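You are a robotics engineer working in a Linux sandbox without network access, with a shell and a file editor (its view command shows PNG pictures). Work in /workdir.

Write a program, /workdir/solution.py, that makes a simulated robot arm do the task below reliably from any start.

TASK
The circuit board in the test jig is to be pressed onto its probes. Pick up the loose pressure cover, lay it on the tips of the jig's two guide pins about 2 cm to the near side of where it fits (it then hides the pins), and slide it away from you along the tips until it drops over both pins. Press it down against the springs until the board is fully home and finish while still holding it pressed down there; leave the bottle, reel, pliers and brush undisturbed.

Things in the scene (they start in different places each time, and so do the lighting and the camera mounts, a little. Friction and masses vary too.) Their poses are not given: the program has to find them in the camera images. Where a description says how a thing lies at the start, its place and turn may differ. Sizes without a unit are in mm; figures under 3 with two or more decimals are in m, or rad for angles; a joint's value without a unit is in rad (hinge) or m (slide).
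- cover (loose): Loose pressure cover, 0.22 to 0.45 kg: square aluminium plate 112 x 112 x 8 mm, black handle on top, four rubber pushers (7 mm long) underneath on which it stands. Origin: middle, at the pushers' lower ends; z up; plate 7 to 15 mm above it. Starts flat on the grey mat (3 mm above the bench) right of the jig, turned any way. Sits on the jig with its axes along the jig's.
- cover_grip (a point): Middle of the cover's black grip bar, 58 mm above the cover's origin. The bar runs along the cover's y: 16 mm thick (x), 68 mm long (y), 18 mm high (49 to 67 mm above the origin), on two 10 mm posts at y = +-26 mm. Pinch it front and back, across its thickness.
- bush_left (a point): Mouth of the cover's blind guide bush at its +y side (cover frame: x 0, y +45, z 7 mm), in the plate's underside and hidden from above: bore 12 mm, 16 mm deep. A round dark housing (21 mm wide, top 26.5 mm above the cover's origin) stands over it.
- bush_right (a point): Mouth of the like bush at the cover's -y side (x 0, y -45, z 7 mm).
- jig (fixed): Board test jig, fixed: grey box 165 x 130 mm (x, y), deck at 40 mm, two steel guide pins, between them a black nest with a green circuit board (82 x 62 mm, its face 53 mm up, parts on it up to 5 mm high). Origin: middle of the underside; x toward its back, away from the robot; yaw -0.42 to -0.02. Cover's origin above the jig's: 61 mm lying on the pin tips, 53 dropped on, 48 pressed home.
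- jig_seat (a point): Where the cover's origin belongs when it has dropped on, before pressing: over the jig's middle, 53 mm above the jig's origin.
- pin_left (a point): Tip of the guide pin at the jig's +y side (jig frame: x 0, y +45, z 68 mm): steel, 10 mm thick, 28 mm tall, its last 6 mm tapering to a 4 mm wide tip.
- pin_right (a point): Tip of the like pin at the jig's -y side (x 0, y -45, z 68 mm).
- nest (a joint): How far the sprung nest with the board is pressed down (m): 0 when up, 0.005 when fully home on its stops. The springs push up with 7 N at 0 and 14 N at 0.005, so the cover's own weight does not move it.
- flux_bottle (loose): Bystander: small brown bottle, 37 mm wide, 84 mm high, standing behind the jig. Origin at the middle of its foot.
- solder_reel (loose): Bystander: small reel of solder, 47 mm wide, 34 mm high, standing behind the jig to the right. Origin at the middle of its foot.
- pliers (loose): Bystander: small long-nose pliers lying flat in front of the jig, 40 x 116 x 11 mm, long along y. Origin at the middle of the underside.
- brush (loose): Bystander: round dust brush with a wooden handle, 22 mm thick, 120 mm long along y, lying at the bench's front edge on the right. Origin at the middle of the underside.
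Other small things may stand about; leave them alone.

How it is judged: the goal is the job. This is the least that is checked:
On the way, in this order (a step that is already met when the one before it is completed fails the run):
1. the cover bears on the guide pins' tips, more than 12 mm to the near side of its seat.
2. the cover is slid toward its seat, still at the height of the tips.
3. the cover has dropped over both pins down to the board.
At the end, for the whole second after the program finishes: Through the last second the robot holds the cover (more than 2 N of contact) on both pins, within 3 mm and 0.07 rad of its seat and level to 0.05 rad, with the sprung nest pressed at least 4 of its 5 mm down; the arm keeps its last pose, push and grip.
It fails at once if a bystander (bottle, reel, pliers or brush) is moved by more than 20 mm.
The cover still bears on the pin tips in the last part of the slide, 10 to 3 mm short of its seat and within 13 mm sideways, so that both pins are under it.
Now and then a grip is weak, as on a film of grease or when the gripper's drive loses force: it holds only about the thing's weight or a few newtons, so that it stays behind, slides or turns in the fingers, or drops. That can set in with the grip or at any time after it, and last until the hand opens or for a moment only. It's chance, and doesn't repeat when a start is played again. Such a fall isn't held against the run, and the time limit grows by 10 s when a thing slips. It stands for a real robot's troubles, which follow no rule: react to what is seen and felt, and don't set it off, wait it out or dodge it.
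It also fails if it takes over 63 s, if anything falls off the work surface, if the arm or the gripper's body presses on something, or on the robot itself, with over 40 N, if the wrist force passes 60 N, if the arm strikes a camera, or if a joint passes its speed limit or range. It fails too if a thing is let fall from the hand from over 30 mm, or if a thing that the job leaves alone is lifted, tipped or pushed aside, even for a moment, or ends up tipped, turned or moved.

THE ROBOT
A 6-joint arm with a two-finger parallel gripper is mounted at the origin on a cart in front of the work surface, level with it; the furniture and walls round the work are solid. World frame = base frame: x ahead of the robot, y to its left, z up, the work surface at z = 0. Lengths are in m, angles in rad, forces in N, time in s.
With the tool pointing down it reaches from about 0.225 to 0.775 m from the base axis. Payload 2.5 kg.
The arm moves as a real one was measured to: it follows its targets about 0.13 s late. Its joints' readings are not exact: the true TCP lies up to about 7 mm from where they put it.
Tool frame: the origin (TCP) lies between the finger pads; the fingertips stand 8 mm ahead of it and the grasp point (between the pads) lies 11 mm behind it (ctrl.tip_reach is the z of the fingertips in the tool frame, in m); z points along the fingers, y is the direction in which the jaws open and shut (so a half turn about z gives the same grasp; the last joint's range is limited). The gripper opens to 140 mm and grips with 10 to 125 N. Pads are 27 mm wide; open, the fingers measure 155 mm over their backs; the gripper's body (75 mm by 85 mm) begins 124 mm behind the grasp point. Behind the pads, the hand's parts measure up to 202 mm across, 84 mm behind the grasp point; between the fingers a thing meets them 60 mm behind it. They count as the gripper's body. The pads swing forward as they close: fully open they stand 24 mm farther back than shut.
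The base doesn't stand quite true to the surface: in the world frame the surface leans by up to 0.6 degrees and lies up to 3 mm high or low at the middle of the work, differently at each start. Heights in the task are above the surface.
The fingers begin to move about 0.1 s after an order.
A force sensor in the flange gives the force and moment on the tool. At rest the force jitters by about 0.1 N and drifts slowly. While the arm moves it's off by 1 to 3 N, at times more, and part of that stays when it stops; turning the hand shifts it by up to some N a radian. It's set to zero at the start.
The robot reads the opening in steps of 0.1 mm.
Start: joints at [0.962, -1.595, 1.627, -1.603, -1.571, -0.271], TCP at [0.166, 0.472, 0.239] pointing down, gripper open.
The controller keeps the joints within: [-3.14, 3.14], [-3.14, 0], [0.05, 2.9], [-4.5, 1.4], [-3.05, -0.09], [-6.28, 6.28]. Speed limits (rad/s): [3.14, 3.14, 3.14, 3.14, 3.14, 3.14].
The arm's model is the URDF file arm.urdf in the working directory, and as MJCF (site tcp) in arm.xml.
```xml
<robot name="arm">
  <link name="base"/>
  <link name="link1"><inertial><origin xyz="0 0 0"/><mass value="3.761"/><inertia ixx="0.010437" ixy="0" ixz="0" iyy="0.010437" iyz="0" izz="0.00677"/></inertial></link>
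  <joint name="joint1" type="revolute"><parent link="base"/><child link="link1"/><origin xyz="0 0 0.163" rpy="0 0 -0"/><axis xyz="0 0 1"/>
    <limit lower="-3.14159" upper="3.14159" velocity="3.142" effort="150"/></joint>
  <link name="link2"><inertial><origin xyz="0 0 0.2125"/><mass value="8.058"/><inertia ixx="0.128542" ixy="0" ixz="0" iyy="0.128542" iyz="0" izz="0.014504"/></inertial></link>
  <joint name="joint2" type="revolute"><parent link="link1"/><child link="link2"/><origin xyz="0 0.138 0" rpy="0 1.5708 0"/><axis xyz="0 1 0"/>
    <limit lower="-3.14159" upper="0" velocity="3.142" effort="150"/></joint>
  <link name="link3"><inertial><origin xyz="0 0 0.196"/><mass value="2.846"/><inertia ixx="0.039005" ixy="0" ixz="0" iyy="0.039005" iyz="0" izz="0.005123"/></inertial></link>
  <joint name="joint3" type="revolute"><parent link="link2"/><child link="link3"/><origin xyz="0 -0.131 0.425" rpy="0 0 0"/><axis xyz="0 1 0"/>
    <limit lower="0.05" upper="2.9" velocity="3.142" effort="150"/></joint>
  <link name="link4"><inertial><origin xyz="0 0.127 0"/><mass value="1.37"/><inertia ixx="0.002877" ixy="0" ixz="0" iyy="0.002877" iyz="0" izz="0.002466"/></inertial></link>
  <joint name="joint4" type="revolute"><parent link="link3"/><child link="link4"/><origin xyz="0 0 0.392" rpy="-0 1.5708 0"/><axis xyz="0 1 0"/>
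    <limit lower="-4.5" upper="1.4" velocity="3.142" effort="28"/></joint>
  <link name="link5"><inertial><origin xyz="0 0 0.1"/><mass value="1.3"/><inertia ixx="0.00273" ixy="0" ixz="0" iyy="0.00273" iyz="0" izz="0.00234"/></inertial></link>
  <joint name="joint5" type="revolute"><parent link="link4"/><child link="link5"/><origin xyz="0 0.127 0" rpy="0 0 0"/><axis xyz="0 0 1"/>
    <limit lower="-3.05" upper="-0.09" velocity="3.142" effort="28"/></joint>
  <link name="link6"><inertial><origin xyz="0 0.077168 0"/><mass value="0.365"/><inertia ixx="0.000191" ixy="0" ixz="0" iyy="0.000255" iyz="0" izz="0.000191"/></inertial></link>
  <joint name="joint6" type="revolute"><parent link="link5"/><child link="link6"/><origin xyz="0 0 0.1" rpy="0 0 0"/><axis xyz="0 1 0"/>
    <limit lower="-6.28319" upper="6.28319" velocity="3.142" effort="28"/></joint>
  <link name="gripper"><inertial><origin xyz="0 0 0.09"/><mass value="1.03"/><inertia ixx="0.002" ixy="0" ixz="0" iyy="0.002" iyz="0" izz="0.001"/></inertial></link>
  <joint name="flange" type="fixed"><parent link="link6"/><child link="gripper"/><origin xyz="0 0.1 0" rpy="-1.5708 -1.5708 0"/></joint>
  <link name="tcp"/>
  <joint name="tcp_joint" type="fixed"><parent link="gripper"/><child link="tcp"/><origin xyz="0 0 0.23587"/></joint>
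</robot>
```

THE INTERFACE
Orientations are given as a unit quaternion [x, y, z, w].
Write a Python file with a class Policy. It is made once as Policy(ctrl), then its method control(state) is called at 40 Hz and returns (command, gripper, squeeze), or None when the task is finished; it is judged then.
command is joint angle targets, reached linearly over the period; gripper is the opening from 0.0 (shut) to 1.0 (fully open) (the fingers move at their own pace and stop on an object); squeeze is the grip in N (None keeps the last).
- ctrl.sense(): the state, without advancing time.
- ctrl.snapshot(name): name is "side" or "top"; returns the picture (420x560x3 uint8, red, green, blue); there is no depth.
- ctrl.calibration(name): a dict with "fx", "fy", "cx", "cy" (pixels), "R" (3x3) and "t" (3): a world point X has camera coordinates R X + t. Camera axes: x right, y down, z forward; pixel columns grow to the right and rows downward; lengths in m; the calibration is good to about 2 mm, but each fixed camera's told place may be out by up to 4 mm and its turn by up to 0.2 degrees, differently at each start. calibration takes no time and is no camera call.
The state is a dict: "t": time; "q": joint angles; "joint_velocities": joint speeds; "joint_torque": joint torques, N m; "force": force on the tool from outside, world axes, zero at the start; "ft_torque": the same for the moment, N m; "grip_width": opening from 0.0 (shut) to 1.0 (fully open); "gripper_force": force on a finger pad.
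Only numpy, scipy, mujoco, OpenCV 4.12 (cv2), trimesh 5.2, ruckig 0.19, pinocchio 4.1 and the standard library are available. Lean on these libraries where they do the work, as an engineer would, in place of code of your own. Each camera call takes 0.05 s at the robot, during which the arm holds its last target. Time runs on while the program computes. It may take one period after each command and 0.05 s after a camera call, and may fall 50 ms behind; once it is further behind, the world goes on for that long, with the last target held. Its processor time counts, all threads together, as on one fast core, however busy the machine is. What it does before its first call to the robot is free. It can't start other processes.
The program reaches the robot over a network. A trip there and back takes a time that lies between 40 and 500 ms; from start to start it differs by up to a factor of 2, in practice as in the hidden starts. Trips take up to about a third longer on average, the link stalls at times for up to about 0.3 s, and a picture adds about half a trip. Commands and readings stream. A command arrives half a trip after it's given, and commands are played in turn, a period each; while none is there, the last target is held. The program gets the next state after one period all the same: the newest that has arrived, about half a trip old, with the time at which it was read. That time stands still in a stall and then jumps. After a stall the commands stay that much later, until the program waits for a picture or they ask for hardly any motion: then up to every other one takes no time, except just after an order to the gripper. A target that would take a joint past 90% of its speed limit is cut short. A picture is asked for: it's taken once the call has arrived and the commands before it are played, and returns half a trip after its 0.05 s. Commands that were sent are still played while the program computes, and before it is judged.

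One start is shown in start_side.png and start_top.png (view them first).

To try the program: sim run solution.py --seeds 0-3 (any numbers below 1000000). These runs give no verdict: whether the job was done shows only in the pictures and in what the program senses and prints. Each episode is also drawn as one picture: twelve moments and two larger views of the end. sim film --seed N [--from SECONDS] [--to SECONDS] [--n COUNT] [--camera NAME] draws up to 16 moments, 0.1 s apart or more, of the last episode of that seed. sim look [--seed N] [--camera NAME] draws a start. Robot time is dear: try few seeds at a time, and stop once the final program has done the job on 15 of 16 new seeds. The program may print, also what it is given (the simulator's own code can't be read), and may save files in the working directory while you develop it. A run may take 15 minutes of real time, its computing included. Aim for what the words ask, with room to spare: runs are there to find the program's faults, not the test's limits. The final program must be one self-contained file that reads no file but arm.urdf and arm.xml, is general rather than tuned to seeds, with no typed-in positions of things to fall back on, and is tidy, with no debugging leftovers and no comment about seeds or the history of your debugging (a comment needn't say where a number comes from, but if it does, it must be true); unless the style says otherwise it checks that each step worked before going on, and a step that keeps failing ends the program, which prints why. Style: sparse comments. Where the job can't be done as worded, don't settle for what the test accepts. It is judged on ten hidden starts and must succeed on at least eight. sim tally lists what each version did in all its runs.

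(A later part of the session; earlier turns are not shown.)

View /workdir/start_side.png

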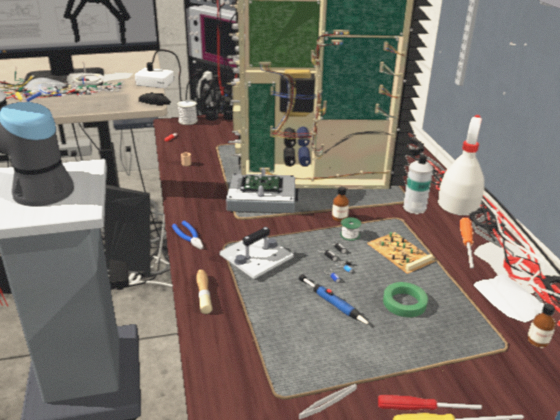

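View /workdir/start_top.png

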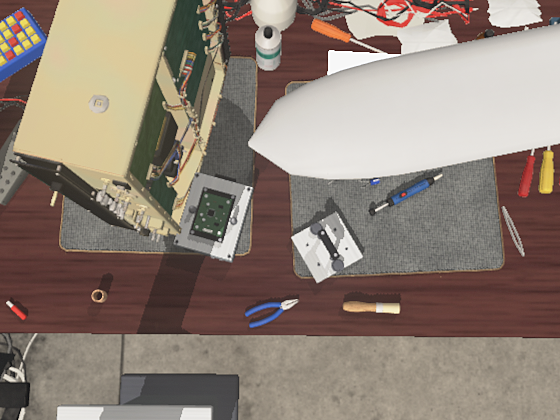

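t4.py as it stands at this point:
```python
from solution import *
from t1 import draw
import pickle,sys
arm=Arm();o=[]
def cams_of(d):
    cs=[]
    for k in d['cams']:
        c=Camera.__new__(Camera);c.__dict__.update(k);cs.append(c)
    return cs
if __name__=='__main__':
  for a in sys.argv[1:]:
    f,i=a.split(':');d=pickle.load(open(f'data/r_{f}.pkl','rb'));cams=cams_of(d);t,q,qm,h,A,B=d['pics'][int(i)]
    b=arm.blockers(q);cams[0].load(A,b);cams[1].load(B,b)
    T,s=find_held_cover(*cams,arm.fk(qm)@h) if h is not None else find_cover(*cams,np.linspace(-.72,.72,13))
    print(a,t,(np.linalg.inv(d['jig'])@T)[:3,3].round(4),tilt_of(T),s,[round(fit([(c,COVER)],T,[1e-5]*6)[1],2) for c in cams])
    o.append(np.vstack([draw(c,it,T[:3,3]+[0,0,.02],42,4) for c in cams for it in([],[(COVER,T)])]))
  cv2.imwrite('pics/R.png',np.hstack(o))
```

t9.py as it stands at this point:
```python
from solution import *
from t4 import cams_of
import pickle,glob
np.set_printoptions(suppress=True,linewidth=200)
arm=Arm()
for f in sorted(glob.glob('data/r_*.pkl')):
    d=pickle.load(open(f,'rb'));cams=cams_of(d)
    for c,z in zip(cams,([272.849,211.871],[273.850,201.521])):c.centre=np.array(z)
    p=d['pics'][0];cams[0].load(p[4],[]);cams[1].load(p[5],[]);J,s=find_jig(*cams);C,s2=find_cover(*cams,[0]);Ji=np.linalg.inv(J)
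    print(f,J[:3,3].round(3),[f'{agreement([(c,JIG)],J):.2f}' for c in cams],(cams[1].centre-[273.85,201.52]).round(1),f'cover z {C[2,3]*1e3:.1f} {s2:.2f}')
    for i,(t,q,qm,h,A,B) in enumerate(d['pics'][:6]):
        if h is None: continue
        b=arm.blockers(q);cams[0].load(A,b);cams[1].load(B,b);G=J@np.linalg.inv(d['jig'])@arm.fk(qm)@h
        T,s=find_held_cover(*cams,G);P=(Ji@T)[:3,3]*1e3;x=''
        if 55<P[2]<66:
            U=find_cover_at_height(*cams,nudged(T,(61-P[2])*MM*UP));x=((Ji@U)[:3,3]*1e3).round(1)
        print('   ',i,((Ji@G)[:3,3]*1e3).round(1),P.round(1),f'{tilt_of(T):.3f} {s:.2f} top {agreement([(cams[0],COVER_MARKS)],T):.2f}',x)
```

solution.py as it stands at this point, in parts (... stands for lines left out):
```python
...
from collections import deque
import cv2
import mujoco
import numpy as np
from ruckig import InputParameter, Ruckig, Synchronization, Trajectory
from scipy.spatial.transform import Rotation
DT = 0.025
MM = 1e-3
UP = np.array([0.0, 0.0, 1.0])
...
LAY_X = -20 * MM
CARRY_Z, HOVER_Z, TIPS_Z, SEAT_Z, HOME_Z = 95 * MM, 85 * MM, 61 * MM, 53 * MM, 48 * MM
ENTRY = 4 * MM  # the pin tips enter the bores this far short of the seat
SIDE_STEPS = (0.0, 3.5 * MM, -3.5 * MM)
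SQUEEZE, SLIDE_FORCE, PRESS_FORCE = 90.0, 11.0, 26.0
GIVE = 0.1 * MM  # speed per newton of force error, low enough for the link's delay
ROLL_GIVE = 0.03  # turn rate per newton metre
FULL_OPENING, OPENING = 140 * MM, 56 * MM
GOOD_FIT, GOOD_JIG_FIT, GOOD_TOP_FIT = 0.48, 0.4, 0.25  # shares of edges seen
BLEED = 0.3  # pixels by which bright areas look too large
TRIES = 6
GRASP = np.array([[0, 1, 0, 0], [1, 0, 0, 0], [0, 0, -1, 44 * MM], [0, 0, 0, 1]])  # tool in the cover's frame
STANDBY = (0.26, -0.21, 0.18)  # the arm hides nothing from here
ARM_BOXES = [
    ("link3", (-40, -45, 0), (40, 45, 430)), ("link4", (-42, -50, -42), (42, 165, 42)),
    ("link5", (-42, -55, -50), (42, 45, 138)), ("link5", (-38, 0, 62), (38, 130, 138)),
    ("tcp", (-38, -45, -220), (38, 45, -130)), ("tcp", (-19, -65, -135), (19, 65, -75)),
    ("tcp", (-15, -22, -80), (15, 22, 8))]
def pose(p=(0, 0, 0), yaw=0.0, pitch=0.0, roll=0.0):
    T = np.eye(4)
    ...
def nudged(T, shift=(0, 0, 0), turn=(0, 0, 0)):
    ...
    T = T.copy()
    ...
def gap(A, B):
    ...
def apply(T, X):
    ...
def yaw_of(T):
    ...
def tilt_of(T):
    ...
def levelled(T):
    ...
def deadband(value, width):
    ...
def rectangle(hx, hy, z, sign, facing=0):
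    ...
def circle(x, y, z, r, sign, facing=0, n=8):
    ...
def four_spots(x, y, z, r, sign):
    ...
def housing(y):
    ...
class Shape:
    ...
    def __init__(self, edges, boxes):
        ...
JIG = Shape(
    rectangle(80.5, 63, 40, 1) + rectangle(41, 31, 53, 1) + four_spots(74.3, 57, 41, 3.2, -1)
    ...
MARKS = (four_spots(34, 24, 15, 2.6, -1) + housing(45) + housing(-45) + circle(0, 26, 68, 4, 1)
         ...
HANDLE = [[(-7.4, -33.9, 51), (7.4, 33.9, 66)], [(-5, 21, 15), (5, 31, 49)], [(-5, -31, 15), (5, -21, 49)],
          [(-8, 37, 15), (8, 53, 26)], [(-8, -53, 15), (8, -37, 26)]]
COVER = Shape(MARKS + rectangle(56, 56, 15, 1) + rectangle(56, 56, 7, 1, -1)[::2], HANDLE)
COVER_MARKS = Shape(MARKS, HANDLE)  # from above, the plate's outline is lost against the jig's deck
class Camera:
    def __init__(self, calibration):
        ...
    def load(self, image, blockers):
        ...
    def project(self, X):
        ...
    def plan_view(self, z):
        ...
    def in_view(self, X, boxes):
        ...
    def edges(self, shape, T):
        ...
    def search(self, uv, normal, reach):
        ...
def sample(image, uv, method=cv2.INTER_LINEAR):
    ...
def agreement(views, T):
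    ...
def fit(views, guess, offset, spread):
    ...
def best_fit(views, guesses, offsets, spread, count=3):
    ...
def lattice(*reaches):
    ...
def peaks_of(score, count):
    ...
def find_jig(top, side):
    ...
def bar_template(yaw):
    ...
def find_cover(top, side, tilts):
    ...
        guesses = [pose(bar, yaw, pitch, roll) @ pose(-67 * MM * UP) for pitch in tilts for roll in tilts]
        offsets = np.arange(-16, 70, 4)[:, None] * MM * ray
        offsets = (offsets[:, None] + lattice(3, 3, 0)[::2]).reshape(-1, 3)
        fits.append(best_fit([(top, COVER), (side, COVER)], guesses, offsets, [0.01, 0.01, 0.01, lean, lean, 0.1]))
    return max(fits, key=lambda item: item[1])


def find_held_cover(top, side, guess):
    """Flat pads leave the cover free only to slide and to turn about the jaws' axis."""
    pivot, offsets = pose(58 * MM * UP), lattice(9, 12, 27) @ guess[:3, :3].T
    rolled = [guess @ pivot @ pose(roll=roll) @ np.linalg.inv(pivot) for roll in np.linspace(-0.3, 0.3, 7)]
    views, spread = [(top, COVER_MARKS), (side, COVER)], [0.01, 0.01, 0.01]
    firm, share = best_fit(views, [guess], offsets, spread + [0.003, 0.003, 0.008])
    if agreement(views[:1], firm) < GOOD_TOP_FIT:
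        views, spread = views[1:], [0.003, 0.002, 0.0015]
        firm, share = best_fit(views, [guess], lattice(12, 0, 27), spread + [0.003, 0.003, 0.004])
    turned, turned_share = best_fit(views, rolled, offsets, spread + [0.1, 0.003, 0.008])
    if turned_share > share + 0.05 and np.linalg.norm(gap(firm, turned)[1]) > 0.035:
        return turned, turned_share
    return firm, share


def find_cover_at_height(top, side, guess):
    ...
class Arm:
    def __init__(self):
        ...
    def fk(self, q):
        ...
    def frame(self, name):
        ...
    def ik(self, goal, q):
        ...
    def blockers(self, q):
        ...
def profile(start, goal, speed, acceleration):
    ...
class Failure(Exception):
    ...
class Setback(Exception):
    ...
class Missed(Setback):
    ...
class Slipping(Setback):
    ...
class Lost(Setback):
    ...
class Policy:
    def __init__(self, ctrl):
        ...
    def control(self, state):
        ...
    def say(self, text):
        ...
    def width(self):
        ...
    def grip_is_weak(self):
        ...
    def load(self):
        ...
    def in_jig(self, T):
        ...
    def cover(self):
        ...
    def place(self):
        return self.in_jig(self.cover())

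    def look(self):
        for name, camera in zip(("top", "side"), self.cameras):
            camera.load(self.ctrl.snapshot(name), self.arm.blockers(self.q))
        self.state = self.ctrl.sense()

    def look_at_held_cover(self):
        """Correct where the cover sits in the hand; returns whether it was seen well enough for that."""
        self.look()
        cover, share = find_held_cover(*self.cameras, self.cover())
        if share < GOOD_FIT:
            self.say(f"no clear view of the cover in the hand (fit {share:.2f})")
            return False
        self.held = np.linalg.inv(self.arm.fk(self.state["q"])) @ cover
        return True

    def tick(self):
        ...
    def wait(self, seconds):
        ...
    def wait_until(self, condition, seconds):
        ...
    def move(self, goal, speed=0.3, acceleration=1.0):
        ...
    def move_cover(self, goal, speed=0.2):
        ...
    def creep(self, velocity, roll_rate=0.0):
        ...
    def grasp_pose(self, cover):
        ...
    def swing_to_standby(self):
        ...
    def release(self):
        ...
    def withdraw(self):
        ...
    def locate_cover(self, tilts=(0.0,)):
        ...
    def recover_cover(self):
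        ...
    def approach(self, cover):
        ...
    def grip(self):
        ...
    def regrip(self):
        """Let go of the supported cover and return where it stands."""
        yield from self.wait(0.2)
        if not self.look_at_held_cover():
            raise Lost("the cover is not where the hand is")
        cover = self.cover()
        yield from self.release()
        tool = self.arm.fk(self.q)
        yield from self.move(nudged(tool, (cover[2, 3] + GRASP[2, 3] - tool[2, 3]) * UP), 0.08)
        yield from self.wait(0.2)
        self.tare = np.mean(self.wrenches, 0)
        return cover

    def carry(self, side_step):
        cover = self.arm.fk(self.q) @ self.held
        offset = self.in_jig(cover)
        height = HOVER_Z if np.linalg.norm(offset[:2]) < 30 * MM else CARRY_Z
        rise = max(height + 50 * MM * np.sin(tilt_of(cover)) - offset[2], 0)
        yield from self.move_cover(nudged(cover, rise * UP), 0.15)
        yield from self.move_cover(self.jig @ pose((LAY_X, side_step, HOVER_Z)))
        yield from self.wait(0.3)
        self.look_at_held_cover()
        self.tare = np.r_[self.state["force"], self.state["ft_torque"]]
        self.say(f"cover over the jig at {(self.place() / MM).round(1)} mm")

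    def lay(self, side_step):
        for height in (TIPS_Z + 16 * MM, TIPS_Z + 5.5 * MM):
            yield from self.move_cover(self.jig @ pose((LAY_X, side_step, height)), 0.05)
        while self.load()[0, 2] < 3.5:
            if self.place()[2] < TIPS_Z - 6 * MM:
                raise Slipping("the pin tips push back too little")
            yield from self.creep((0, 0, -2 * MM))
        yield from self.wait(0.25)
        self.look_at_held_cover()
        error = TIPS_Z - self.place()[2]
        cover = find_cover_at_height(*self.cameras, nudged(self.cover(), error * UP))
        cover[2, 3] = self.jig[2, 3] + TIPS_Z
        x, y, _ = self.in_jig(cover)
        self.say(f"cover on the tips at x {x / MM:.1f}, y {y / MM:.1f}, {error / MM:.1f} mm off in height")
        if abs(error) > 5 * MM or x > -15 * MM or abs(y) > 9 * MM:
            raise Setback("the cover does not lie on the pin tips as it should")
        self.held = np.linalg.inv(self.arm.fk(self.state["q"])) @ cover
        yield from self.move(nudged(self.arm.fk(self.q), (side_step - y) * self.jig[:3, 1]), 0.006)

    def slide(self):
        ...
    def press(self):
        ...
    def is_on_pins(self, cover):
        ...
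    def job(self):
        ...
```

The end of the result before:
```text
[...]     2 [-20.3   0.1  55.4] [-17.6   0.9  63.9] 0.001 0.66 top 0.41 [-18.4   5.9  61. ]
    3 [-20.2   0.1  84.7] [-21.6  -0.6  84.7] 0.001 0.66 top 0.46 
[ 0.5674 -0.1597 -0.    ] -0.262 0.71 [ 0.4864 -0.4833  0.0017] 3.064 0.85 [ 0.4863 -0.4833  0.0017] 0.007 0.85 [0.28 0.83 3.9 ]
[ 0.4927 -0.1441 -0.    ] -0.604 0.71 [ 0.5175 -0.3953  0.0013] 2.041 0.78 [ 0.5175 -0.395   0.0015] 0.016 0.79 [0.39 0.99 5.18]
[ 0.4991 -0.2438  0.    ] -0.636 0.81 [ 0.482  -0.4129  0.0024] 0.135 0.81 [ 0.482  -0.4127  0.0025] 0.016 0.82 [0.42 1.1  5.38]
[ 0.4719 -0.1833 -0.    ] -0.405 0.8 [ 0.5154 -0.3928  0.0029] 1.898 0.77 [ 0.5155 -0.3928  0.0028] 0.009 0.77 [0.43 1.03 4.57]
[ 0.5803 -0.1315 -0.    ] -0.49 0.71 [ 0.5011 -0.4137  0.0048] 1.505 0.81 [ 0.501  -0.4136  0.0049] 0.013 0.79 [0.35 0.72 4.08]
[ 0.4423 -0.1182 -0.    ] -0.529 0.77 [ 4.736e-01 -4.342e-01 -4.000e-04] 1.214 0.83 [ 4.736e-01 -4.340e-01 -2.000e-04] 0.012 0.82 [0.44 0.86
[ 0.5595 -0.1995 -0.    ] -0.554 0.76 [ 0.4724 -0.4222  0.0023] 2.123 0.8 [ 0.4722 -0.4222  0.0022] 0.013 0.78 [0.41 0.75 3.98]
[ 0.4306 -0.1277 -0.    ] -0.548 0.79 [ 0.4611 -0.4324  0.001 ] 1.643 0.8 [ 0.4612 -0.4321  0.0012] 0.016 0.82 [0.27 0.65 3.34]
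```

```bash
cd /workdir; python - <<'E'
s=open('solution.py').read()
def R(a,b):
    global s
    assert s.count(a)==1,a
    s=s.replace(a,b)
a=s.index("def find_held_cover");b=s.index("class Arm")
s=s[:a]+'''def find_held_cover(top, side, guess, felt_height):
    """Flat pads leave the cover free only to slide and to turn about the jaws' axis."""
    views, offsets, spread = [(top, COVER_MARKS), (side, COVER)], lattice(9, 12, 27), [0.01, 0.01, 0.01]
    firm, share = best_fit(views, [guess], offsets, spread + [0.003, 0.003, 0.008])
    if agreement(views[:1], firm) < GOOD_TOP_FIT:
        # The side camera alone cannot tell height from depth, so one of them has to be trusted.
        views, offsets, spread = views[1:], lattice(12, 0, 27), [0.003, 0.002, 0.0015]
        if felt_height is not None:
            guess = nudged(guess, (felt_height - guess[2, 3]) * UP)
            offsets, spread = lattice(9, 12, 0), [0.01, 0.01, 0.0002]
        firm, share = best_fit(views, [guess], offsets, spread + [0.003, 0.003, 0.004])
    pivot = pose(58 * MM * UP)
    rolled = [guess @ pivot @ pose(roll=roll) @ np.linalg.inv(pivot) for roll in np.linspace(-0.3, 0.3, 7)]
    turned, turned_share = best_fit(views, rolled, offsets, spread + [0.1, 0.003, 0.008])
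    if turned_share > share + 0.05 and np.linalg.norm(gap(firm, turned)[1]) > 0.035:
        return turned, turned_share
    return firm, share


'''+s[b:]
R("def look_at_held_cover(self):","def look_at_held_cover(self, felt_height=None):")
R("find_held_cover(*self.cameras, self.cover())","find_held_cover(*self.cameras, self.cover(), felt_height)")
a=s.index("        self.look_at_held_cover()\n        error = TIPS_Z");b=s.index("        yield from self.move(nudged(self.arm.fk(self.q), (side_step")
s=s[:a]+'''        self.look_at_held_cover(self.jig[2, 3] + TIPS_Z)
        x, y, z = self.place()
        self.say(f"cover on the tips at {(self.place() / MM).round(1)} mm, {self.load()[0, 2]:.0f} N")
        if abs(z - TIPS_Z) > 3.5 * MM or x > -15 * MM or abs(y) > 9 * MM:
            raise Setback("the cover does not lie on the pin tips as it should")
        self.held = np.linalg.inv(self.arm.fk(self.state["q"])) @ nudged(self.cover(), (TIPS_Z - z) * UP)
'''+s[b:]
open('solution.py','w').write(s)
E
sed -i 's/find_held_cover(\*cams,G)/find_held_cover(*cams,G,None)/; s/U=find_cover_at_height(\*cams,nudged(T,(61-P\[2\])\*MM\*UP))/U=find_held_cover(*cams,G,.061)[0]/' t9.py; python t9.py | grep -A2 "0.3010\|0.2813"; sim run solution.py --seeds 1014,1015 | grep -v "drawn\|printed"; sed -n '/^class Policy/,$p' solution.py
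```

```text
data/r_0.2813.pkl [ 0.472 -0.183 -0.   ] ['0.89', '0.79'] [0.5 1.5] cover z 2.9 0.76
    2 [-20.3   0.1  84.7] [-19.7  -0.4  82.9] 0.001 0.64 top 0.49 
    3 [-19.9  -0.   59.7] [-20.    0.   59.6] 0.001 0.65 top 0.43 [-20.    0.   59.6]
--
data/r_0.3010.pkl [ 0.61  -0.149 -0.   ] ['0.85', '0.72'] [ 0.2 -0.4] cover z 1.2 0.82
    1 [-20.3  -0.1  84.5] [-25.1   0.3  87.7] 0.002 0.70 top 0.02 
    2 [-20.   -0.   63.8] [-20.5  -0.4  64.1] 0.001 0.66 top 0.03 [-22.5   4.8  61. ]
seed 1014: ran (29.48 s, 0.62 s of it while the program computed)
  peaks (forces smoothed over 0.04 s; joint_speed as a share of its limit): {'wrist_N': 20.91, 'joint_speed': 0.51}
      0.4 s: jig at [ 0.569 -0.198 -0.   ], yaw -0.35, fit 0.74
      0.4 s: cover at [ 0.478 -0.406  0.003], tilt 0.00, fit 0.79
      9.1 s: cover over the jig at [-22.3  -0.3  83.6] mm
     14.5 s: cover on the tips at [-20.    0.2  59.5] mm, 7 N
     19.1 s: pins enter at -4.3 mm
     28.0 s: cover pressed at [-0.3 -0.1 46.5] mm, 24 N
     28.0 s: the board is home
seed 1015: ran (29.98 s, 0.69 s of it while the program computed)
  peaks (forces smoothed over 0.04 s; joint_speed as a share of its limit): {'wrist_N': 19.03, 'joint_speed': 0.51}
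      0.4 s: jig at [ 0.61  -0.149 -0.   ], yaw -0.60, fit 0.71
      0.4 s: cover at [ 0.541 -0.38   0.001], tilt 0.00, fit 0.82
      9.4 s: cover over the jig at [-25.9   0.6  88.4] mm
     11.8 s: cover on the tips at [-23.5   8.4  61. ] mm, 7 N
     18.5 s: pins enter at -4.2 mm
     28.6 s: cover pressed at [ 0.3  0.2 48. ] mm, 24 N
     28.6 s: the board is home
2 run
class Policy:
    def __init__(self, ctrl):
        self.ctrl, self.arm = ctrl, Arm()
        self.cameras = [Camera(ctrl.calibration(name)) for name in ("top", "side")]
        self.state = ctrl.sense()
        self.q, self.opening = np.array(self.state["q"]), OPENING
        self.stale = 0
        self.wrenches, self.tare = deque(maxlen=8), np.zeros(6)
        self.jig = None
        self.held = None  # the cover in the tool's frame, as the cameras see it
        self.steps = self.job()

    def control(self, state):
        self.stale = 0 if state["t"] > self.state["t"] else self.stale + 1
        self.state = state
        self.wrenches.append(np.r_[state["force"], state["ft_torque"]])
        try:
            next(self.steps)
        except StopIteration:
            return None
        except Failure as reason:
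            self.say(f"giving up: {reason}")
            return None
        return self.q, self.opening / FULL_OPENING, SQUEEZE

    def say(self, text):
        print(f"{self.state['t']:5.1f} s: {text}")

    def width(self):
        return self.state["grip_width"] * FULL_OPENING

    def grip_is_weak(self):
        return self.state["gripper_force"] < 0.6 * SQUEEZE

    def load(self):
        """Contact force and moment in the jig's axes."""
        wrench = np.mean(list(self.wrenches)[-3:], 0) - self.tare
        return wrench.reshape(2, 3) @ self.jig[:3, :3]

    def in_jig(self, T):
        return apply(np.linalg.inv(self.jig), T[:3, 3])

    def cover(self):
        return self.arm.fk(self.state["q"]) @ self.held

    def place(self):
        return self.in_jig(self.cover())

    def look(self):
        for name, camera in zip(("top", "side"), self.cameras):
            camera.load(self.ctrl.snapshot(name), self.arm.blockers(self.q))
        self.state = self.ctrl.sense()

    def look_at_held_cover(self, felt_height=None):
        """Correct where the cover sits in the hand; returns whether it was seen well enough for that."""
        self.look()
        cover, share = find_held_cover(*self.cameras, self.cover(), felt_height)
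        if share < GOOD_FIT:
            self.say(f"no clear view of the cover in the hand (fit {share:.2f})")
            return False
        self.held = np.linalg.inv(self.arm.fk(self.state["q"])) @ cover
        return True

    def tick(self):
        yield
        if self.held is not None and self.width() < 8 * MM:
            raise Lost("the cover slipped out of the fingers")

    def wait(self, seconds):
        for _ in range(round(seconds / DT)):
            yield from self.tick()

    def wait_until(self, condition, seconds):
        deadline = self.state["t"] + seconds
        while not condition() and self.state["t"] < deadline:
            yield from self.tick()

    def move(self, goal, speed=0.3, acceleration=1.0):
        start = self.arm.fk(self.q)
        shift, turn = gap(start, goal)
        length = max(np.linalg.norm(shift), 0.2 * np.linalg.norm(turn), MM)
        for u in profile([0.0], [1.0], speed / length, acceleration / length):
            self.q = self.arm.ik(nudged(start, u * shift, u * turn), self.q)
            yield from self.tick()

    def move_cover(self, goal, speed=0.2):
        yield from self.move(goal @ np.linalg.inv(self.held), speed, 0.6)

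    def creep(self, velocity, roll_rate=0.0):
        """One period of slow motion of the cover in the jig's axes; none while readings stall."""
        if self.stale < 3:
            axes = self.jig[:3, :3]
            goal = nudged(self.arm.fk(self.q) @ self.held, axes @ velocity * DT, axes[:, 0] * roll_rate * DT)
            self.q = self.arm.ik(goal @ np.linalg.inv(self.held), self.q)
        yield from self.tick()

    def grasp_pose(self, cover):
        """Of the two equal grasps, the one that turns the wrist least."""
        tool = self.arm.fk(self.q)
        return min((cover @ pose(yaw=yaw) @ GRASP for yaw in (0, np.pi)),
                   key=lambda T: np.linalg.norm(gap(tool, T)[1]))

    def swing_to_standby(self):
        """The arm draws in before the base has turned far, which keeps it off the bench's tall things."""
        swing = np.arctan2(STANDBY[1], STANDBY[0]) - np.arctan2(*self.arm.fk(self.q)[1::-1, 3])
        goal = nudged(self.arm.fk(self.q), turn=swing * UP)
        goal[:3, 3] = STANDBY
        for self.q in profile(self.q, self.arm.ik(goal, self.q + swing * np.eye(6)[0]), 1.6, 3.5):
            yield from self.tick()

    def release(self):
        self.held, self.opening = None, OPENING
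        yield from self.wait_until(lambda: self.width() > OPENING - 3 * MM, 2.0)

    def withdraw(self):
        yield from self.release()
        tool = self.arm.fk(self.q)
        yield from self.move(nudged(tool, max(STANDBY[2] - tool[2, 3], 0) * UP))
        yield from self.move(pose(STANDBY, yaw_of(tool), roll=np.pi))
        yield from self.wait(0.2)

    def locate_cover(self, tilts=(0.0,)):
        cover, share = find_cover(*self.cameras, tilts)
        self.say(f"cover at {cover[:3, 3].round(3)}, tilt {tilt_of(cover):.2f}, fit {share:.2f}")
        return (cover if tilt_of(cover) > 0.05 else levelled(cover)) if share >= GOOD_FIT else None

    def recover_cover(self):
        yield from self.withdraw()
        for _ in range(2):
            self.look()
            cover = self.locate_cover()
            if cover is None or cover[2, 3] - self.jig[2, 3] > 9 * MM:
                cover = self.locate_cover(np.linspace(-0.72, 0.72, 13))
            if cover is not None:
                return cover
        raise Failure("the cover is not to be seen standing upright")

    def approach(self, cover):
        grasp = self.grasp_pose(cover)
        yield from self.move(grasp @ pose(-55 * MM * UP))
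        yield from self.move(grasp, 0.12)
        yield from self.wait(0.2)

    def grip(self):
        self.opening = 0.0
        yield from self.wait_until(lambda: self.width() < 20 * MM, 2.0)
        yield from self.wait_until(lambda: not self.grip_is_weak(), 0.5)
        yield from self.wait(0.15)
        if not 8 * MM < self.width() < 20 * MM:
            raise Lost("the fingers did not close on the bar")
        tool = self.arm.fk(self.q)
        self.held = max((np.linalg.inv(pose(yaw=yaw) @ GRASP) for yaw in (0, np.pi)),
                        key=lambda held: (tool @ held)[:3, 0] @ self.jig[:3, 0])
        if self.grip_is_weak():
            raise Slipping(f"the grip is weak ({self.state['gripper_force']:.0f} N)")

    def regrip(self):
        """Let go of the supported cover and return where it stands."""
        yield from self.wait(0.2)
        if not self.look_at_held_cover():
            raise Lost("the cover is not where the hand is")
        cover = self.cover()
        yield from self.release()
        tool = self.arm.fk(self.q)
        yield from self.move(nudged(tool, (cover[2, 3] + GRASP[2, 3] - tool[2, 3]) * UP), 0.08)
        yield from self.wait(0.2)
        self.tare = np.mean(self.wrenches, 0)
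        return cover

    def carry(self, side_step):
        cover = self.arm.fk(self.q) @ self.held
        offset = self.in_jig(cover)
        height = HOVER_Z if np.linalg.norm(offset[:2]) < 30 * MM else CARRY_Z
        rise = max(height + 50 * MM * np.sin(tilt_of(cover)) - offset[2], 0)
        yield from self.move_cover(nudged(cover, rise * UP), 0.15)
        yield from self.move_cover(self.jig @ pose((LAY_X, side_step, HOVER_Z)))
        yield from self.wait(0.3)
        self.look_at_held_cover()
        self.tare = np.r_[self.state["force"], self.state["ft_torque"]]
        self.say(f"cover over the jig at {(self.place() / MM).round(1)} mm")

    def lay(self, side_step):
        for height in (TIPS_Z + 16 * MM, TIPS_Z + 5.5 * MM):
            yield from self.move_cover(self.jig @ pose((LAY_X, side_step, height)), 0.05)
        while self.load()[0, 2] < 3.5:
            if self.place()[2] < TIPS_Z - 6 * MM:
                raise Slipping("the pin tips push back too little")
            yield from self.creep((0, 0, -2 * MM))
        yield from self.wait(0.25)
        self.look_at_held_cover(self.jig[2, 3] + TIPS_Z)
        x, y, z = self.place()
        self.say(f"cover on the tips at {(self.place() / MM).round(1)} mm, {self.load()[0, 2]:.0f} N")
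        if abs(z - TIPS_Z) > 3.5 * MM or x > -15 * MM or abs(y) > 9 * MM:
            raise Setback("the cover does not lie on the pin tips as it should")
        self.held = np.linalg.inv(self.arm.fk(self.state["q"])) @ nudged(self.cover(), (TIPS_Z - z) * UP)
        yield from self.move(nudged(self.arm.fk(self.q), (side_step - y) * self.jig[:3, 1]), 0.006)

    def slide(self):
        """Slide under a light load, shared between the two tips, until they stop bearing it."""
        while True:
            (x, _, z), (force, moment) = self.place(), self.load()
            slipping = self.grip_is_weak() or z < TIPS_Z - 1.5 * MM
            entered = x > -8 * MM and (force[2] < 1.5 or force[0] < -15)
            if entered or (slipping and x > -1.5 * MM):
                break
            if x > 5 * MM:
                raise Missed("the cover did not drop over the pins")
            sink = 0.0 if slipping and force[2] > 2 else GIVE * np.clip(SLIDE_FORCE - force[2], -10, 6)
            yield from self.creep((4 * MM, 0, -sink), ROLL_GIVE * deadband(moment[0], 0.08))
        self.say(f"pins enter at {x / MM:.1f} mm")
        centre = 0.0 if slipping else 0.5 * min(x + ENTRY, ENTRY)  # halfway between seen and felt
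        ahead = centre - self.in_jig(self.arm.fk(self.q) @ self.held)[0]
        yield from self.move(nudged(self.arm.fk(self.q), ahead * self.jig[:3, 0]), 0.01)

    def press(self):
        """Push down while yielding sideways, so that the pins centre the cover."""
        steady, deadline = 0, self.state["t"] + 14
        while steady < 12:
            force, z = self.load()[0], self.place()[2]
            if z < HOME_Z - 3 * MM or (self.grip_is_weak() and z < SEAT_Z):
                raise Slipping("the fingers slide down the bar")
            if self.state["t"] > deadline:
                raise Setback("the pressing force does not settle")
            steady = steady + (self.stale == 0) if abs(force[2] - PRESS_FORCE) < 3 else 0
            yield from self.creep(GIVE * np.r_[deadband(force[:2], 1.5), force[2] - PRESS_FORCE])
        self.look_at_held_cover()
        yield from self.wait(0.1)
        place, force = self.place(), self.load()[0]
        self.say(f"cover pressed at {(place / MM).round(1)} mm, {force[2]:.0f} N")
        if min(z, place[2]) > HOME_Z + 2 * MM or place[2] > SEAT_Z + MM:
            raise Missed("the cover is stuck above its seat")
        if force[2] < PRESS_FORCE - 6 or self.grip_is_weak():
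            raise Slipping("the press does not hold")

    def is_on_pins(self, cover):
        place = self.in_jig(cover)
        return np.linalg.norm(place[:2]) < 5 * MM and place[2] < SEAT_Z + 4 * MM

    def job(self):
        self.look()
        self.jig, share = find_jig(*self.cameras)
        self.say(f"jig at {self.jig[:3, 3].round(3)}, yaw {yaw_of(self.jig):.2f}, fit {share:.2f}")
        if share < GOOD_JIG_FIT:
            raise Failure("the jig is not to be seen")
        cover = self.locate_cover()
        yield from self.swing_to_standby()
        trouble, slid, misses = None, False, 0
        for attempt in range(TRIES):
            try:
                if isinstance(trouble, Slipping):
                    cover = yield from self.regrip()
                elif self.held is None or isinstance(trouble, Lost):
                    if attempt or cover is None:
                        cover = yield from self.recover_cover()
                    yield from self.approach(cover)
                    self.tare = np.mean(self.wrenches, 0)
                if self.held is None:
                    yield from self.grip()
                    slid = slid and self.is_on_pins(cover)
                    if slid:
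                        self.held = np.linalg.inv(self.arm.fk(self.q)) @ self.jig @ pose(SEAT_Z * UP)
                if not slid:
                    side_step = SIDE_STEPS[misses % len(SIDE_STEPS)]
                    yield from self.carry(side_step)
                    yield from self.lay(side_step)
                    yield from self.slide()
                    slid = True
                yield from self.press()
                self.say("the board is home")
                return
            except Setback as setback:
                trouble = setback
                self.say(str(setback))
                slid = slid and isinstance(setback, (Slipping, Lost))
                misses += isinstance(setback, Missed)
        raise Failure(f"{TRIES} tries failed, the last because {trouble}")
```

```bash
cd /workdir; python - <<'E'
s=open('solution.py').read()
def R(a,b):
    global s
    assert s.count(a)==1,a
    s=s.replace(a,b)
R("guess, felt_height):\n","guess, trust_height):\n")
a=s.index("        views, offsets, spread = views[1:]");b=s.index("    pivot = pose(58")
s=s[:a]+'''        views, offsets, spread = views[1:], lattice(9, 12, 0), [0.01, 0.01, 0.0002]
        firm, share = best_fit(views, [guess], offsets, spread + [0.003, 0.003, 0.004])
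        slid_down = share < GOOD_FIT or firm[1, 3] < guess[1, 3] - 9 * MM
        if slid_down or not trust_height:
            offsets, spread = lattice(9, 0, 27), [0.01, 0.0002, 0.01]
            firm, share = best_fit(views, [guess], offsets, spread + [0.003, 0.003, 0.004])
'''+s[b:]
R("(self, felt_height=None)","(self, trust_height=False)")
R("self.cover(), felt_height)","self.cover(), trust_height)")
R('''        self.look_at_held_cover()
        self.tare =''','''        self.look_at_held_cover(trust_height=True)
        self.tare =''')
R('''        self.look_at_held_cover(self.jig[2, 3] + TIPS_Z)
''','''        self.assume_height(TIPS_Z)
        self.look_at_held_cover(trust_height=True)
''')
R('''        self.held = np.linalg.inv(self.arm.fk(self.state["q"])) @ nudged(self.cover(), (TIPS_Z - z) * UP)
''','''        self.assume_height(TIPS_Z)
''')
R('''    def look(self):
''','''    def assume_height(self, z):
        self.held = np.linalg.inv(self.arm.fk(self.state["q"])) @ nudged(self.cover(), (z - self.place()[2]) * UP)

    def look(self):
''')
R("""        for self.q in profile(self.q, self.arm.ik(goal, self.q + swing * np.eye(6)[0]), 1.6, 3.5):
""","""        for q in profile(self.q, self.arm.ik(goal, self.q + swing * np.eye(6)[0]), 1.6, 3.5):
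            self.q = q
""")
open('solution.py','w').write(s)
E
sed -i 's/find_held_cover(\*cams,G,None)/find_held_cover(*cams,G,True)/; s/find_held_cover(\*cams,G,.061)/find_held_cover(*cams,nudged(G,(.061-G[2,3])*UP),True)/' t9.py; python t9.py | grep -A2 "0.3010\|0.2750"
python - <<'E'
import solution as S
from t4 import *
import glob
S.GOOD_TOP_FIT=2
print('top forced blind: hover estimate, and with a pretended 12 mm slip, minus the two-camera estimate')
for f in sorted(glob.glob('data/r_*.pkl')):
    d=pickle.load(open(f,'rb'));c=cams_of(d)
    if '3160' in f: continue
    t,q,qm,h,A,B=[p for p in d['pics'] if p[3] is not None][0];b=arm.blockers(q);c[0].load(A,b);c[1].load(B,b);G=arm.fk(qm)@h
    S.GOOD_TOP_FIT=.25;T,_=find_held_cover(*c,G,True);S.GOOD_TOP_FIT=2
    print(f,[((find_held_cover(*c,nudged(G,dz*UP),True)[0]-T)[:3,3]*1e3).round(1) for dz in(0,.012)])
E
awk 'length>120' solution.py
```

```text
data/r_0.2750.pkl [ 0.575 -0.11  -0.   ] ['0.66', '0.67'] [0.6 0.4] cover z 2.6 0.79
    3 [-20.3  -0.1  84.6] [-25.2   4.4  82.8] 0.002 0.64 top 0.29 
    4 [-19.8   0.   60.9] [-20.2   0.2  60.8] 0.000 0.68 top 0.36 [-20.2   0.2  60.8]
--
data/r_0.3010.pkl [ 0.61  -0.149 -0.   ] ['0.85', '0.72'] [ 0.2 -0.4] cover z 1.2 0.82
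    1 [-20.3  -0.1  84.5] [-27.3   6.1  84.6] 0.002 0.70 top 0.03 
    2 [-20.   -0.   63.8] [-20.8   0.1  63.8] 0.001 0.66 top 0.05 [-22.5   4.8  61. ]
top forced blind: hover estimate, and with a pretended 12 mm slip, minus the two-camera estimate
data/r_0.2738.pkl [array([ 0.4,  0.3, -0.2]), array([-0. , -1.5,  0.8])]
data/r_0.2750.pkl [array([-0.9, -3. ,  1.6]), array([-1.6, -6.1,  3.3])]
data/r_0.2793.pkl [array([-0.4, -2.3,  1.3]), array([ 0.1,  0.2, -0.1])]
data/r_0.2813.pkl [array([-0.6, -2.9,  1.6]), array([-0. ,  0.6, -0.3])]
data/r_0.2847.pkl [array([-0.3, -0.6,  0.2]), array([-0.2, -0.4,  0.2])]
data/r_0.2866.pkl [array([-0.6, -2.8,  1.5]), array([-0.9, -4.4,  2.3])]
data/r_0.2870.pkl [array([ 0.3,  2.5, -1.5]), array([ 0. ,  0.9, -0.5])]
data/r_0.3010.pkl [array([0., 0., 0.]), array([-2.2, -8.9,  4.9])]
data/r_0.3122.pkl [array([-1.1, -3.1,  1.5]), array([-0.8, -1.9,  1. ])]
```

```bash
cd /workdir; sim run solution.py --seeds 2000-2007 | grep -v "drawn\|printed"
```

```text
seed 2000: ran (30.01 s, 0.72 s of it while the program computed)
  peaks (forces smoothed over 0.04 s; joint_speed as a share of its limit): {'wrist_N': 21.8, 'joint_speed': 0.51}
      0.5 s: jig at [ 0.584 -0.218 -0.   ], yaw -0.50, fit 0.75
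      0.5 s: cover at [ 0.474 -0.432  0.004], tilt 0.00, fit 0.78
      9.6 s: cover over the jig at [-23.8   3.9  84.8] mm
     14.8 s: cover on the tips at [-19.5  -1.1  61. ] mm, 6 N
     19.2 s: pins enter at -4.4 mm
     28.6 s: cover pressed at [-0.  -0.3 48.1] mm, 24 N
     28.6 s: the board is home
seed 2001: ran (29.99 s, 0.72 s of it while the program computed)
  peaks (forces smoothed over 0.04 s; joint_speed as a share of its limit): {'wrist_N': 21.17, 'joint_speed': 0.51}
      0.4 s: jig at [ 0.601 -0.228 -0.   ], yaw -0.25, fit 0.76
      0.4 s: cover at [ 0.513 -0.403  0.003], tilt 0.00, fit 0.78
      9.4 s: cover over the jig at [-20.8   4.8  84.6] mm
     14.6 s: cover on the tips at [-20.  -0.  61.] mm, 5 N
     19.1 s: pins enter at -4.1 mm
     28.6 s: cover pressed at [ 0.  -0.2 47.3] mm, 24 N
     28.6 s: the board is home
seed 2002: ran (30.03 s, 0.72 s of it while the program computed)
  peaks (forces smoothed over 0.04 s; joint_speed as a share of its limit): {'wrist_N': 22.0, 'joint_speed': 0.51}
      0.6 s: jig at [ 0.534 -0.189 -0.   ], yaw -0.37, fit 0.70
      0.6 s: cover at [ 0.506 -0.41   0.003], tilt 0.00, fit 0.74
      9.9 s: cover over the jig at [-25.8   6.1  85. ] mm
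     15.0 s: cover on the tips at [-19.5  -0.9  61.3] mm, 8 N
     19.8 s: pins enter at -4.5 mm
     28.5 s: cover pressed at [-0.5  0.3 48. ] mm, 24 N
     28.5 s: the board is home
seed 2003: ran (29.8 s, 0.5 s of it while the program computed)
  peaks (forces smoothed over 0.04 s; joint_speed as a share of its limit): {'wrist_N': 20.8, 'joint_speed': 0.51}
      0.4 s: jig at [ 0.629 -0.176 -0.   ], yaw -0.51, fit 0.76
      0.4 s: cover at [ 0.51  -0.382  0.002], tilt 0.00, fit 0.84
      9.2 s: cover over the jig at [-25.1  -2.8  84.6] mm
     13.8 s: cover on the tips at [-19.5   0.2  61. ] mm, 6 N
     18.3 s: pins enter at -4.4 mm
     28.4 s: cover pressed at [-0.9 -0.  47.5] mm, 24 N
     28.4 s: the board is home
seed 2004: ran (29.74 s, 1.0 s of it while the program computed)
  peaks (forces smoothed over 0.04 s; joint_speed as a share of its limit): {'wrist_N': 21.7, 'joint_speed': 0.51}
      0.6 s: jig at [ 0.497 -0.214 -0.   ], yaw -0.31, fit 0.79
      0.6 s: cover at [ 0.487 -0.457  0.002], tilt 0.00, fit 0.84
     10.0 s: cover over the jig at [-22.4  -1.1  85.3] mm
     15.1 s: cover on the tips at [-20.    0.3  60.6] mm, 8 N
     19.6 s: pins enter at -4.7 mm
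     28.3 s: cover pressed at [-0.2 -0.2 47.7] mm, 24 N
     28.3 s: the board is home
seed 2005: ran (31.47 s, 0.73 s of it while the program computed)
  peaks (forces smoothed over 0.04 s; joint_speed as a share of its limit): {'wrist_N': 20.35, 'joint_speed': 0.51}
      0.6 s: jig at [ 0.64  -0.194 -0.   ], yaw -0.28, fit 0.71
      0.6 s: cover at [ 0.506 -0.378 -0.001], tilt 0.00, fit 0.76
      9.8 s: cover over the jig at [-23.6   2.9  84.6] mm
     14.8 s: cover on the tips at [-20.   -1.8  61. ] mm, 6 N
     19.7 s: pins enter at -3.8 mm
     30.0 s: cover pressed at [-0.5  0.2 47.6] mm, 24 N
     30.0 s: the board is home
seed 2006: ran (31.37 s, 0.84 s of it while the program computed)
  peaks (forces smoothed over 0.04 s; joint_speed as a share of its limit): {'wrist_N': 19.15, 'joint_speed': 0.51}
      0.6 s: jig at [ 0.626 -0.119 -0.   ], yaw -0.50, fit 0.58
      0.6 s: cover at [ 0.501 -0.39   0.002], tilt 0.00, fit 0.75
     10.2 s: cover over the jig at [-17.6   5.3  85.7] mm
     14.8 s: cover on the tips at [-19.9   0.1  61.8] mm, 6 N
     20.1 s: pins enter at -2.9 mm
     29.9 s: cover pressed at [-0.4 -0.5 48.3] mm, 24 N
     29.9 s: the board is home
seed 2007: ran (30.4 s, 0.71 s of it while the program computed)
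  peaks (forces smoothed over 0.04 s; joint_speed as a share of its limit): {'wrist_N': 20.16, 'joint_speed': 0.51}
      0.5 s: jig at [ 0.55  -0.167 -0.   ], yaw -0.37, fit 0.76
      0.5 s: cover at [ 0.505 -0.408  0.   ], tilt 0.00, fit 0.77
      9.8 s: cover over the jig at [-20.9   4.6  85.1] mm
     14.8 s: cover on the tips at [-20.3   0.2  60.6] mm, 5 N
     19.6 s: pins enter at -4.1 mm
     28.9 s: cover pressed at [-0.4  0.2 46.9] mm, 24 N
     28.9 s: the board is home
8 run
```

```bash
cd /workdir; sim run solution.py --seeds 2008-2015 | grep -v "printed"; sim tally | tail -3
```

```text
seed 2008: ran (29.9 s, 0.73 s of it while the program computed)
  peaks (forces smoothed over 0.04 s; joint_speed as a share of its limit): {'wrist_N': 20.35, 'joint_speed': 0.51}
      0.4 s: jig at [ 0.566 -0.229 -0.   ], yaw -0.64, fit 0.77
      0.4 s: cover at [ 0.485 -0.419  0.002], tilt 0.00, fit 0.83
      9.3 s: cover over the jig at [-24.2  -5.2  84.1] mm
     14.4 s: cover on the tips at [-20.1   0.4  60.1] mm, 6 N
     19.5 s: pins enter at -3.9 mm
     28.5 s: cover pressed at [-0.  -0.1 46.8] mm, 24 N
     28.5 s: the board is home
seed 2009: ran (29.25 s, 0.73 s of it while the program computed)
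  peaks (forces smoothed over 0.04 s; joint_speed as a share of its limit): {'wrist_N': 20.45, 'joint_speed': 0.51}
      0.4 s: jig at [ 0.46  -0.179 -0.   ], yaw -0.47, fit 0.77
      0.4 s: cover at [ 0.483 -0.466  0.001], tilt 0.00, fit 0.80
      9.7 s: cover over the jig at [-24.4   0.6  85.5] mm
     14.3 s: cover on the tips at [-20.    0.3  61.1] mm, 8 N
     19.2 s: pins enter at -4.0 mm
     27.8 s: cover pressed at [-0.1  0.2 47.5] mm, 24 N
     27.8 s: the board is home
seed 2010: ran (30.02 s, 0.78 s of it while the program computed)
  peaks (forces smoothed over 0.04 s; joint_speed as a share of its limit): {'wrist_N': 21.89, 'joint_speed': 0.51}
      0.6 s: jig at [ 0.495 -0.131 -0.   ], yaw -0.55, fit 0.74
      0.6 s: cover at [ 0.482 -0.437  0.002], tilt 0.00, fit 0.79
     10.3 s: cover over the jig at [-27.3  -0.9  85.4] mm
     15.2 s: cover on the tips at [-20.    0.4  60.7] mm, 8 N
     19.9 s: pins enter at -4.2 mm
     28.6 s: cover pressed at [-0.4 -0.2 47.3] mm, 24 N
     28.6 s: the board is home
seed 2011: ran (30.19 s, 0.82 s of it while the program computed)
  peaks (forces smoothed over 0.04 s; joint_speed as a share of its limit): {'wrist_N': 22.34, 'joint_speed': 0.51}
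      0.5 s: jig at [ 0.479 -0.138 -0.   ], yaw -0.54, fit 0.79
      0.5 s: cover at [ 0.528 -0.407  0.001], tilt 0.00, fit 0.83
     10.0 s: cover over the jig at [-23.8  -3.1  85.3] mm
     15.2 s: cover on the tips at [-20.2   0.5  60.1] mm, 7 N
     20.0 s: pins enter at -3.9 mm
     28.7 s: cover pressed at [ 0.   0.1 47. ] mm, 25 N
     28.7 s: the board is home
seed 2012: ran (29.53 s, 0.75 s of it while the program computed)
  peaks (forces smoothed over 0.04 s; joint_speed as a share of its limit): {'wrist_N': 21.23, 'joint_speed': 0.51}
      0.6 s: jig at [ 0.503 -0.189 -0.   ], yaw -0.53, fit 0.76
      0.6 s: cover at [ 0.534 -0.377  0.005], tilt 0.00, fit 0.81
      9.7 s: cover over the jig at [-24.   -3.4  84.2] mm
     14.3 s: cover on the tips at [-20.    0.4  61.4] mm, 7 N
     18.9 s: pins enter at -4.5 mm
     28.0 s: cover pressed at [-0.4 -0.1 48.3] mm, 25 N
     28.0 s: the board is home
seed 2013: ran (30.09 s, 0.6 s of it while the program computed)
  peaks (forces smoothed over 0.04 s; joint_speed as a share of its limit): {'wrist_N': 21.75, 'joint_speed': 0.51}
      0.6 s: jig at [ 0.614 -0.21  -0.   ], yaw -0.27, fit 0.73
      0.6 s: cover at [ 0.537 -0.401  0.005], tilt 0.00, fit 0.80
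      9.6 s: cover over the jig at [-20.7  -0.6  83.3] mm
     14.7 s: cover on the tips at [-19.6   0.   60.6] mm, 7 N
     19.3 s: pins enter at -4.3 mm
     28.6 s: cover pressed at [-0.3  0.1 47.5] mm, 24 N
     28.6 s: the board is home
seed 2014: ran (29.06 s, 0.45 s of it while the program computed)
  peaks (forces smoothed over 0.04 s; joint_speed as a share of its limit): {'wrist_N': 19.93, 'joint_speed': 0.51}
      0.4 s: jig at [ 0.67  -0.164 -0.   ], yaw -0.43, fit 0.72
      0.4 s: cover at [ 0.512 -0.383  0.002], tilt 0.00, fit 0.77
      9.3 s: cover over the jig at [-21.6  -5.9  84.6] mm
     12.8 s: cover on the tips at [-20.8   3.7  61. ] mm, 6 N
     18.0 s: pins enter at -4.1 mm
     27.6 s: cover pressed at [-0.2 -0.2 48.3] mm, 24 N
     27.6 s: the board is home
seed 2015: ran (29.47 s, 0.82 s of it while the program computed)
  peaks (forces smoothed over 0.04 s; joint_speed as a share of its limit): {'wrist_N': 21.74, 'joint_speed': 0.51}
      0.5 s: jig at [ 0.501 -0.189 -0.   ], yaw -0.25, fit 0.71
      0.5 s: cover at [ 0.493 -0.367  0.005], tilt 0.00, fit 0.80
      9.4 s: cover over the jig at [-22.2  -1.7  84.5] mm
     14.5 s: cover on the tips at [-19.8  -0.1  60.6] mm, 8 N
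     19.1 s: pins enter at -4.1 mm
     28.0 s: cover pressed at [-0.6  0.2 47.4] mm, 24 N
     28.0 s: the board is home
seed 2008 drawn, picture: /workdir/pics/film_64_2008.png
seed 2009 drawn, picture: /workdir/pics/film_64_2009.png
seed 2010 drawn, picture: /workdir/pics/film_64_2010.png
seed 2011 drawn, picture: /workdir/pics/film_64_2011.png
seed 2012 drawn, picture: /workdir/pics/film_64_2012.png
seed 2013 drawn, picture: /workdir/pics/film_64_2013.png
seed 2014 drawn, picture: /workdir/pics/film_64_2014.png
seed 2015 drawn, picture: /workdir/pics/film_64_2015.png
8 run
version 9, dev.py: 2 runs, on seeds 1014-1015; peak wrist force 11 N, highest fall 0 mm, largest shift of a thing to be left alone 0 mm
version 10, solution.py: 2 runs, on seeds 1014-1015; peak wrist force 21 N, highest fall 0 mm, largest shift of a thing to be left alone 0 mm
version 11, solution.py as it stands: 16 runs, on seeds 2000-2015; peak wrist force 22 N, highest fall 0 mm, largest shift of a thing to be left alone 0 mm
```

View /workdir/pics/film_64_2014.png

```bash
cd /workdir; mkdir -p dev; mv cap.py v*.py t[0-9].py lib.py arm_part.py exp1.py e1.py wrap.py drop.py short.py dev.py lg.py data looks dev/; rm -rf __pycache__; ls; grep -n "#" solution.py
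```

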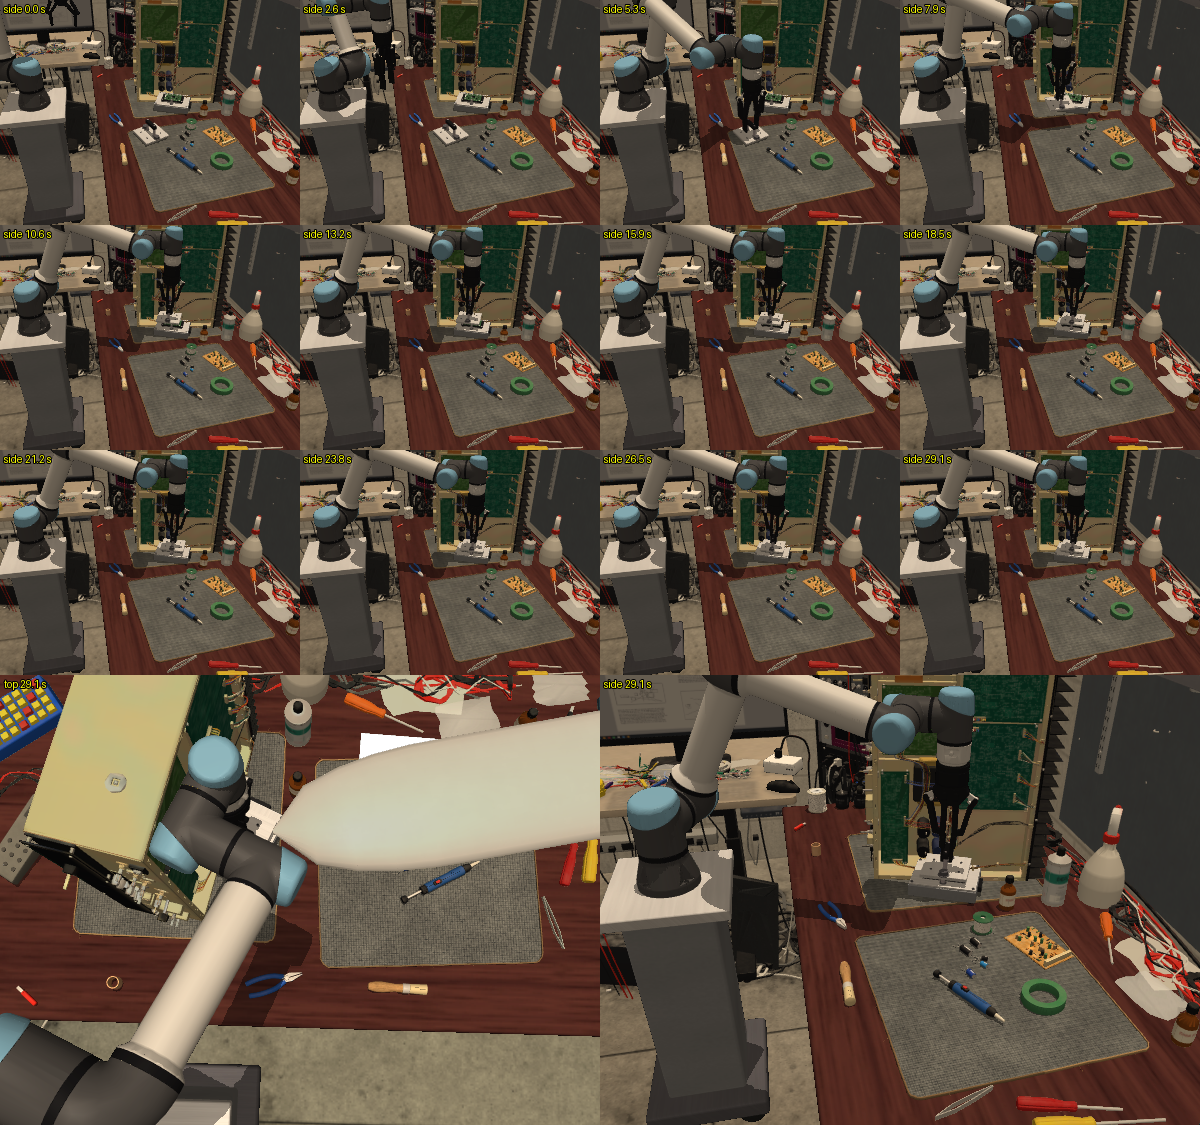

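```text
arm.urdf
arm.xml
dev
pics
solution.py
start_side.png
start_top.png
14:# The cover's origin in the jig's frame.
17:ENTRY = 4 * MM  # the pin tips enter the bores this far short of the seat
21:GIVE = 0.1 * MM  # speed per newton of force error, low enough for the link's delay
22:ROLL_GIVE = 0.03  # turn rate per newton metre
24:GOOD_FIT, GOOD_JIG_FIT, GOOD_TOP_FIT = 0.48, 0.4, 0.25  # shares of edges seen
25:BLEED = 0.3  # pixels by which bright areas look too large
28:GRASP = np.array([[0, 1, 0, 0], [1, 0, 0, 0], [0, 0, -1, 44 * MM], [0, 0, 0, 1]])  # tool in the cover's frame
29:STANDBY = (0.26, -0.21, 0.18)  # the arm hides nothing from here
122:COVER_MARKS = Shape(MARKS, HANDLE)  # from above, the plate's outline is lost against the jig's deck
306:        # The side camera alone cannot tell height from depth, so one of them has to be trusted.
394:        self.held = None  # the cover in the tool's frame, as the cameras see it
600:        centre = 0.0 if slipping else 0.5 * min(x + ENTRY, ENTRY)  # halfway between seen and felt
```

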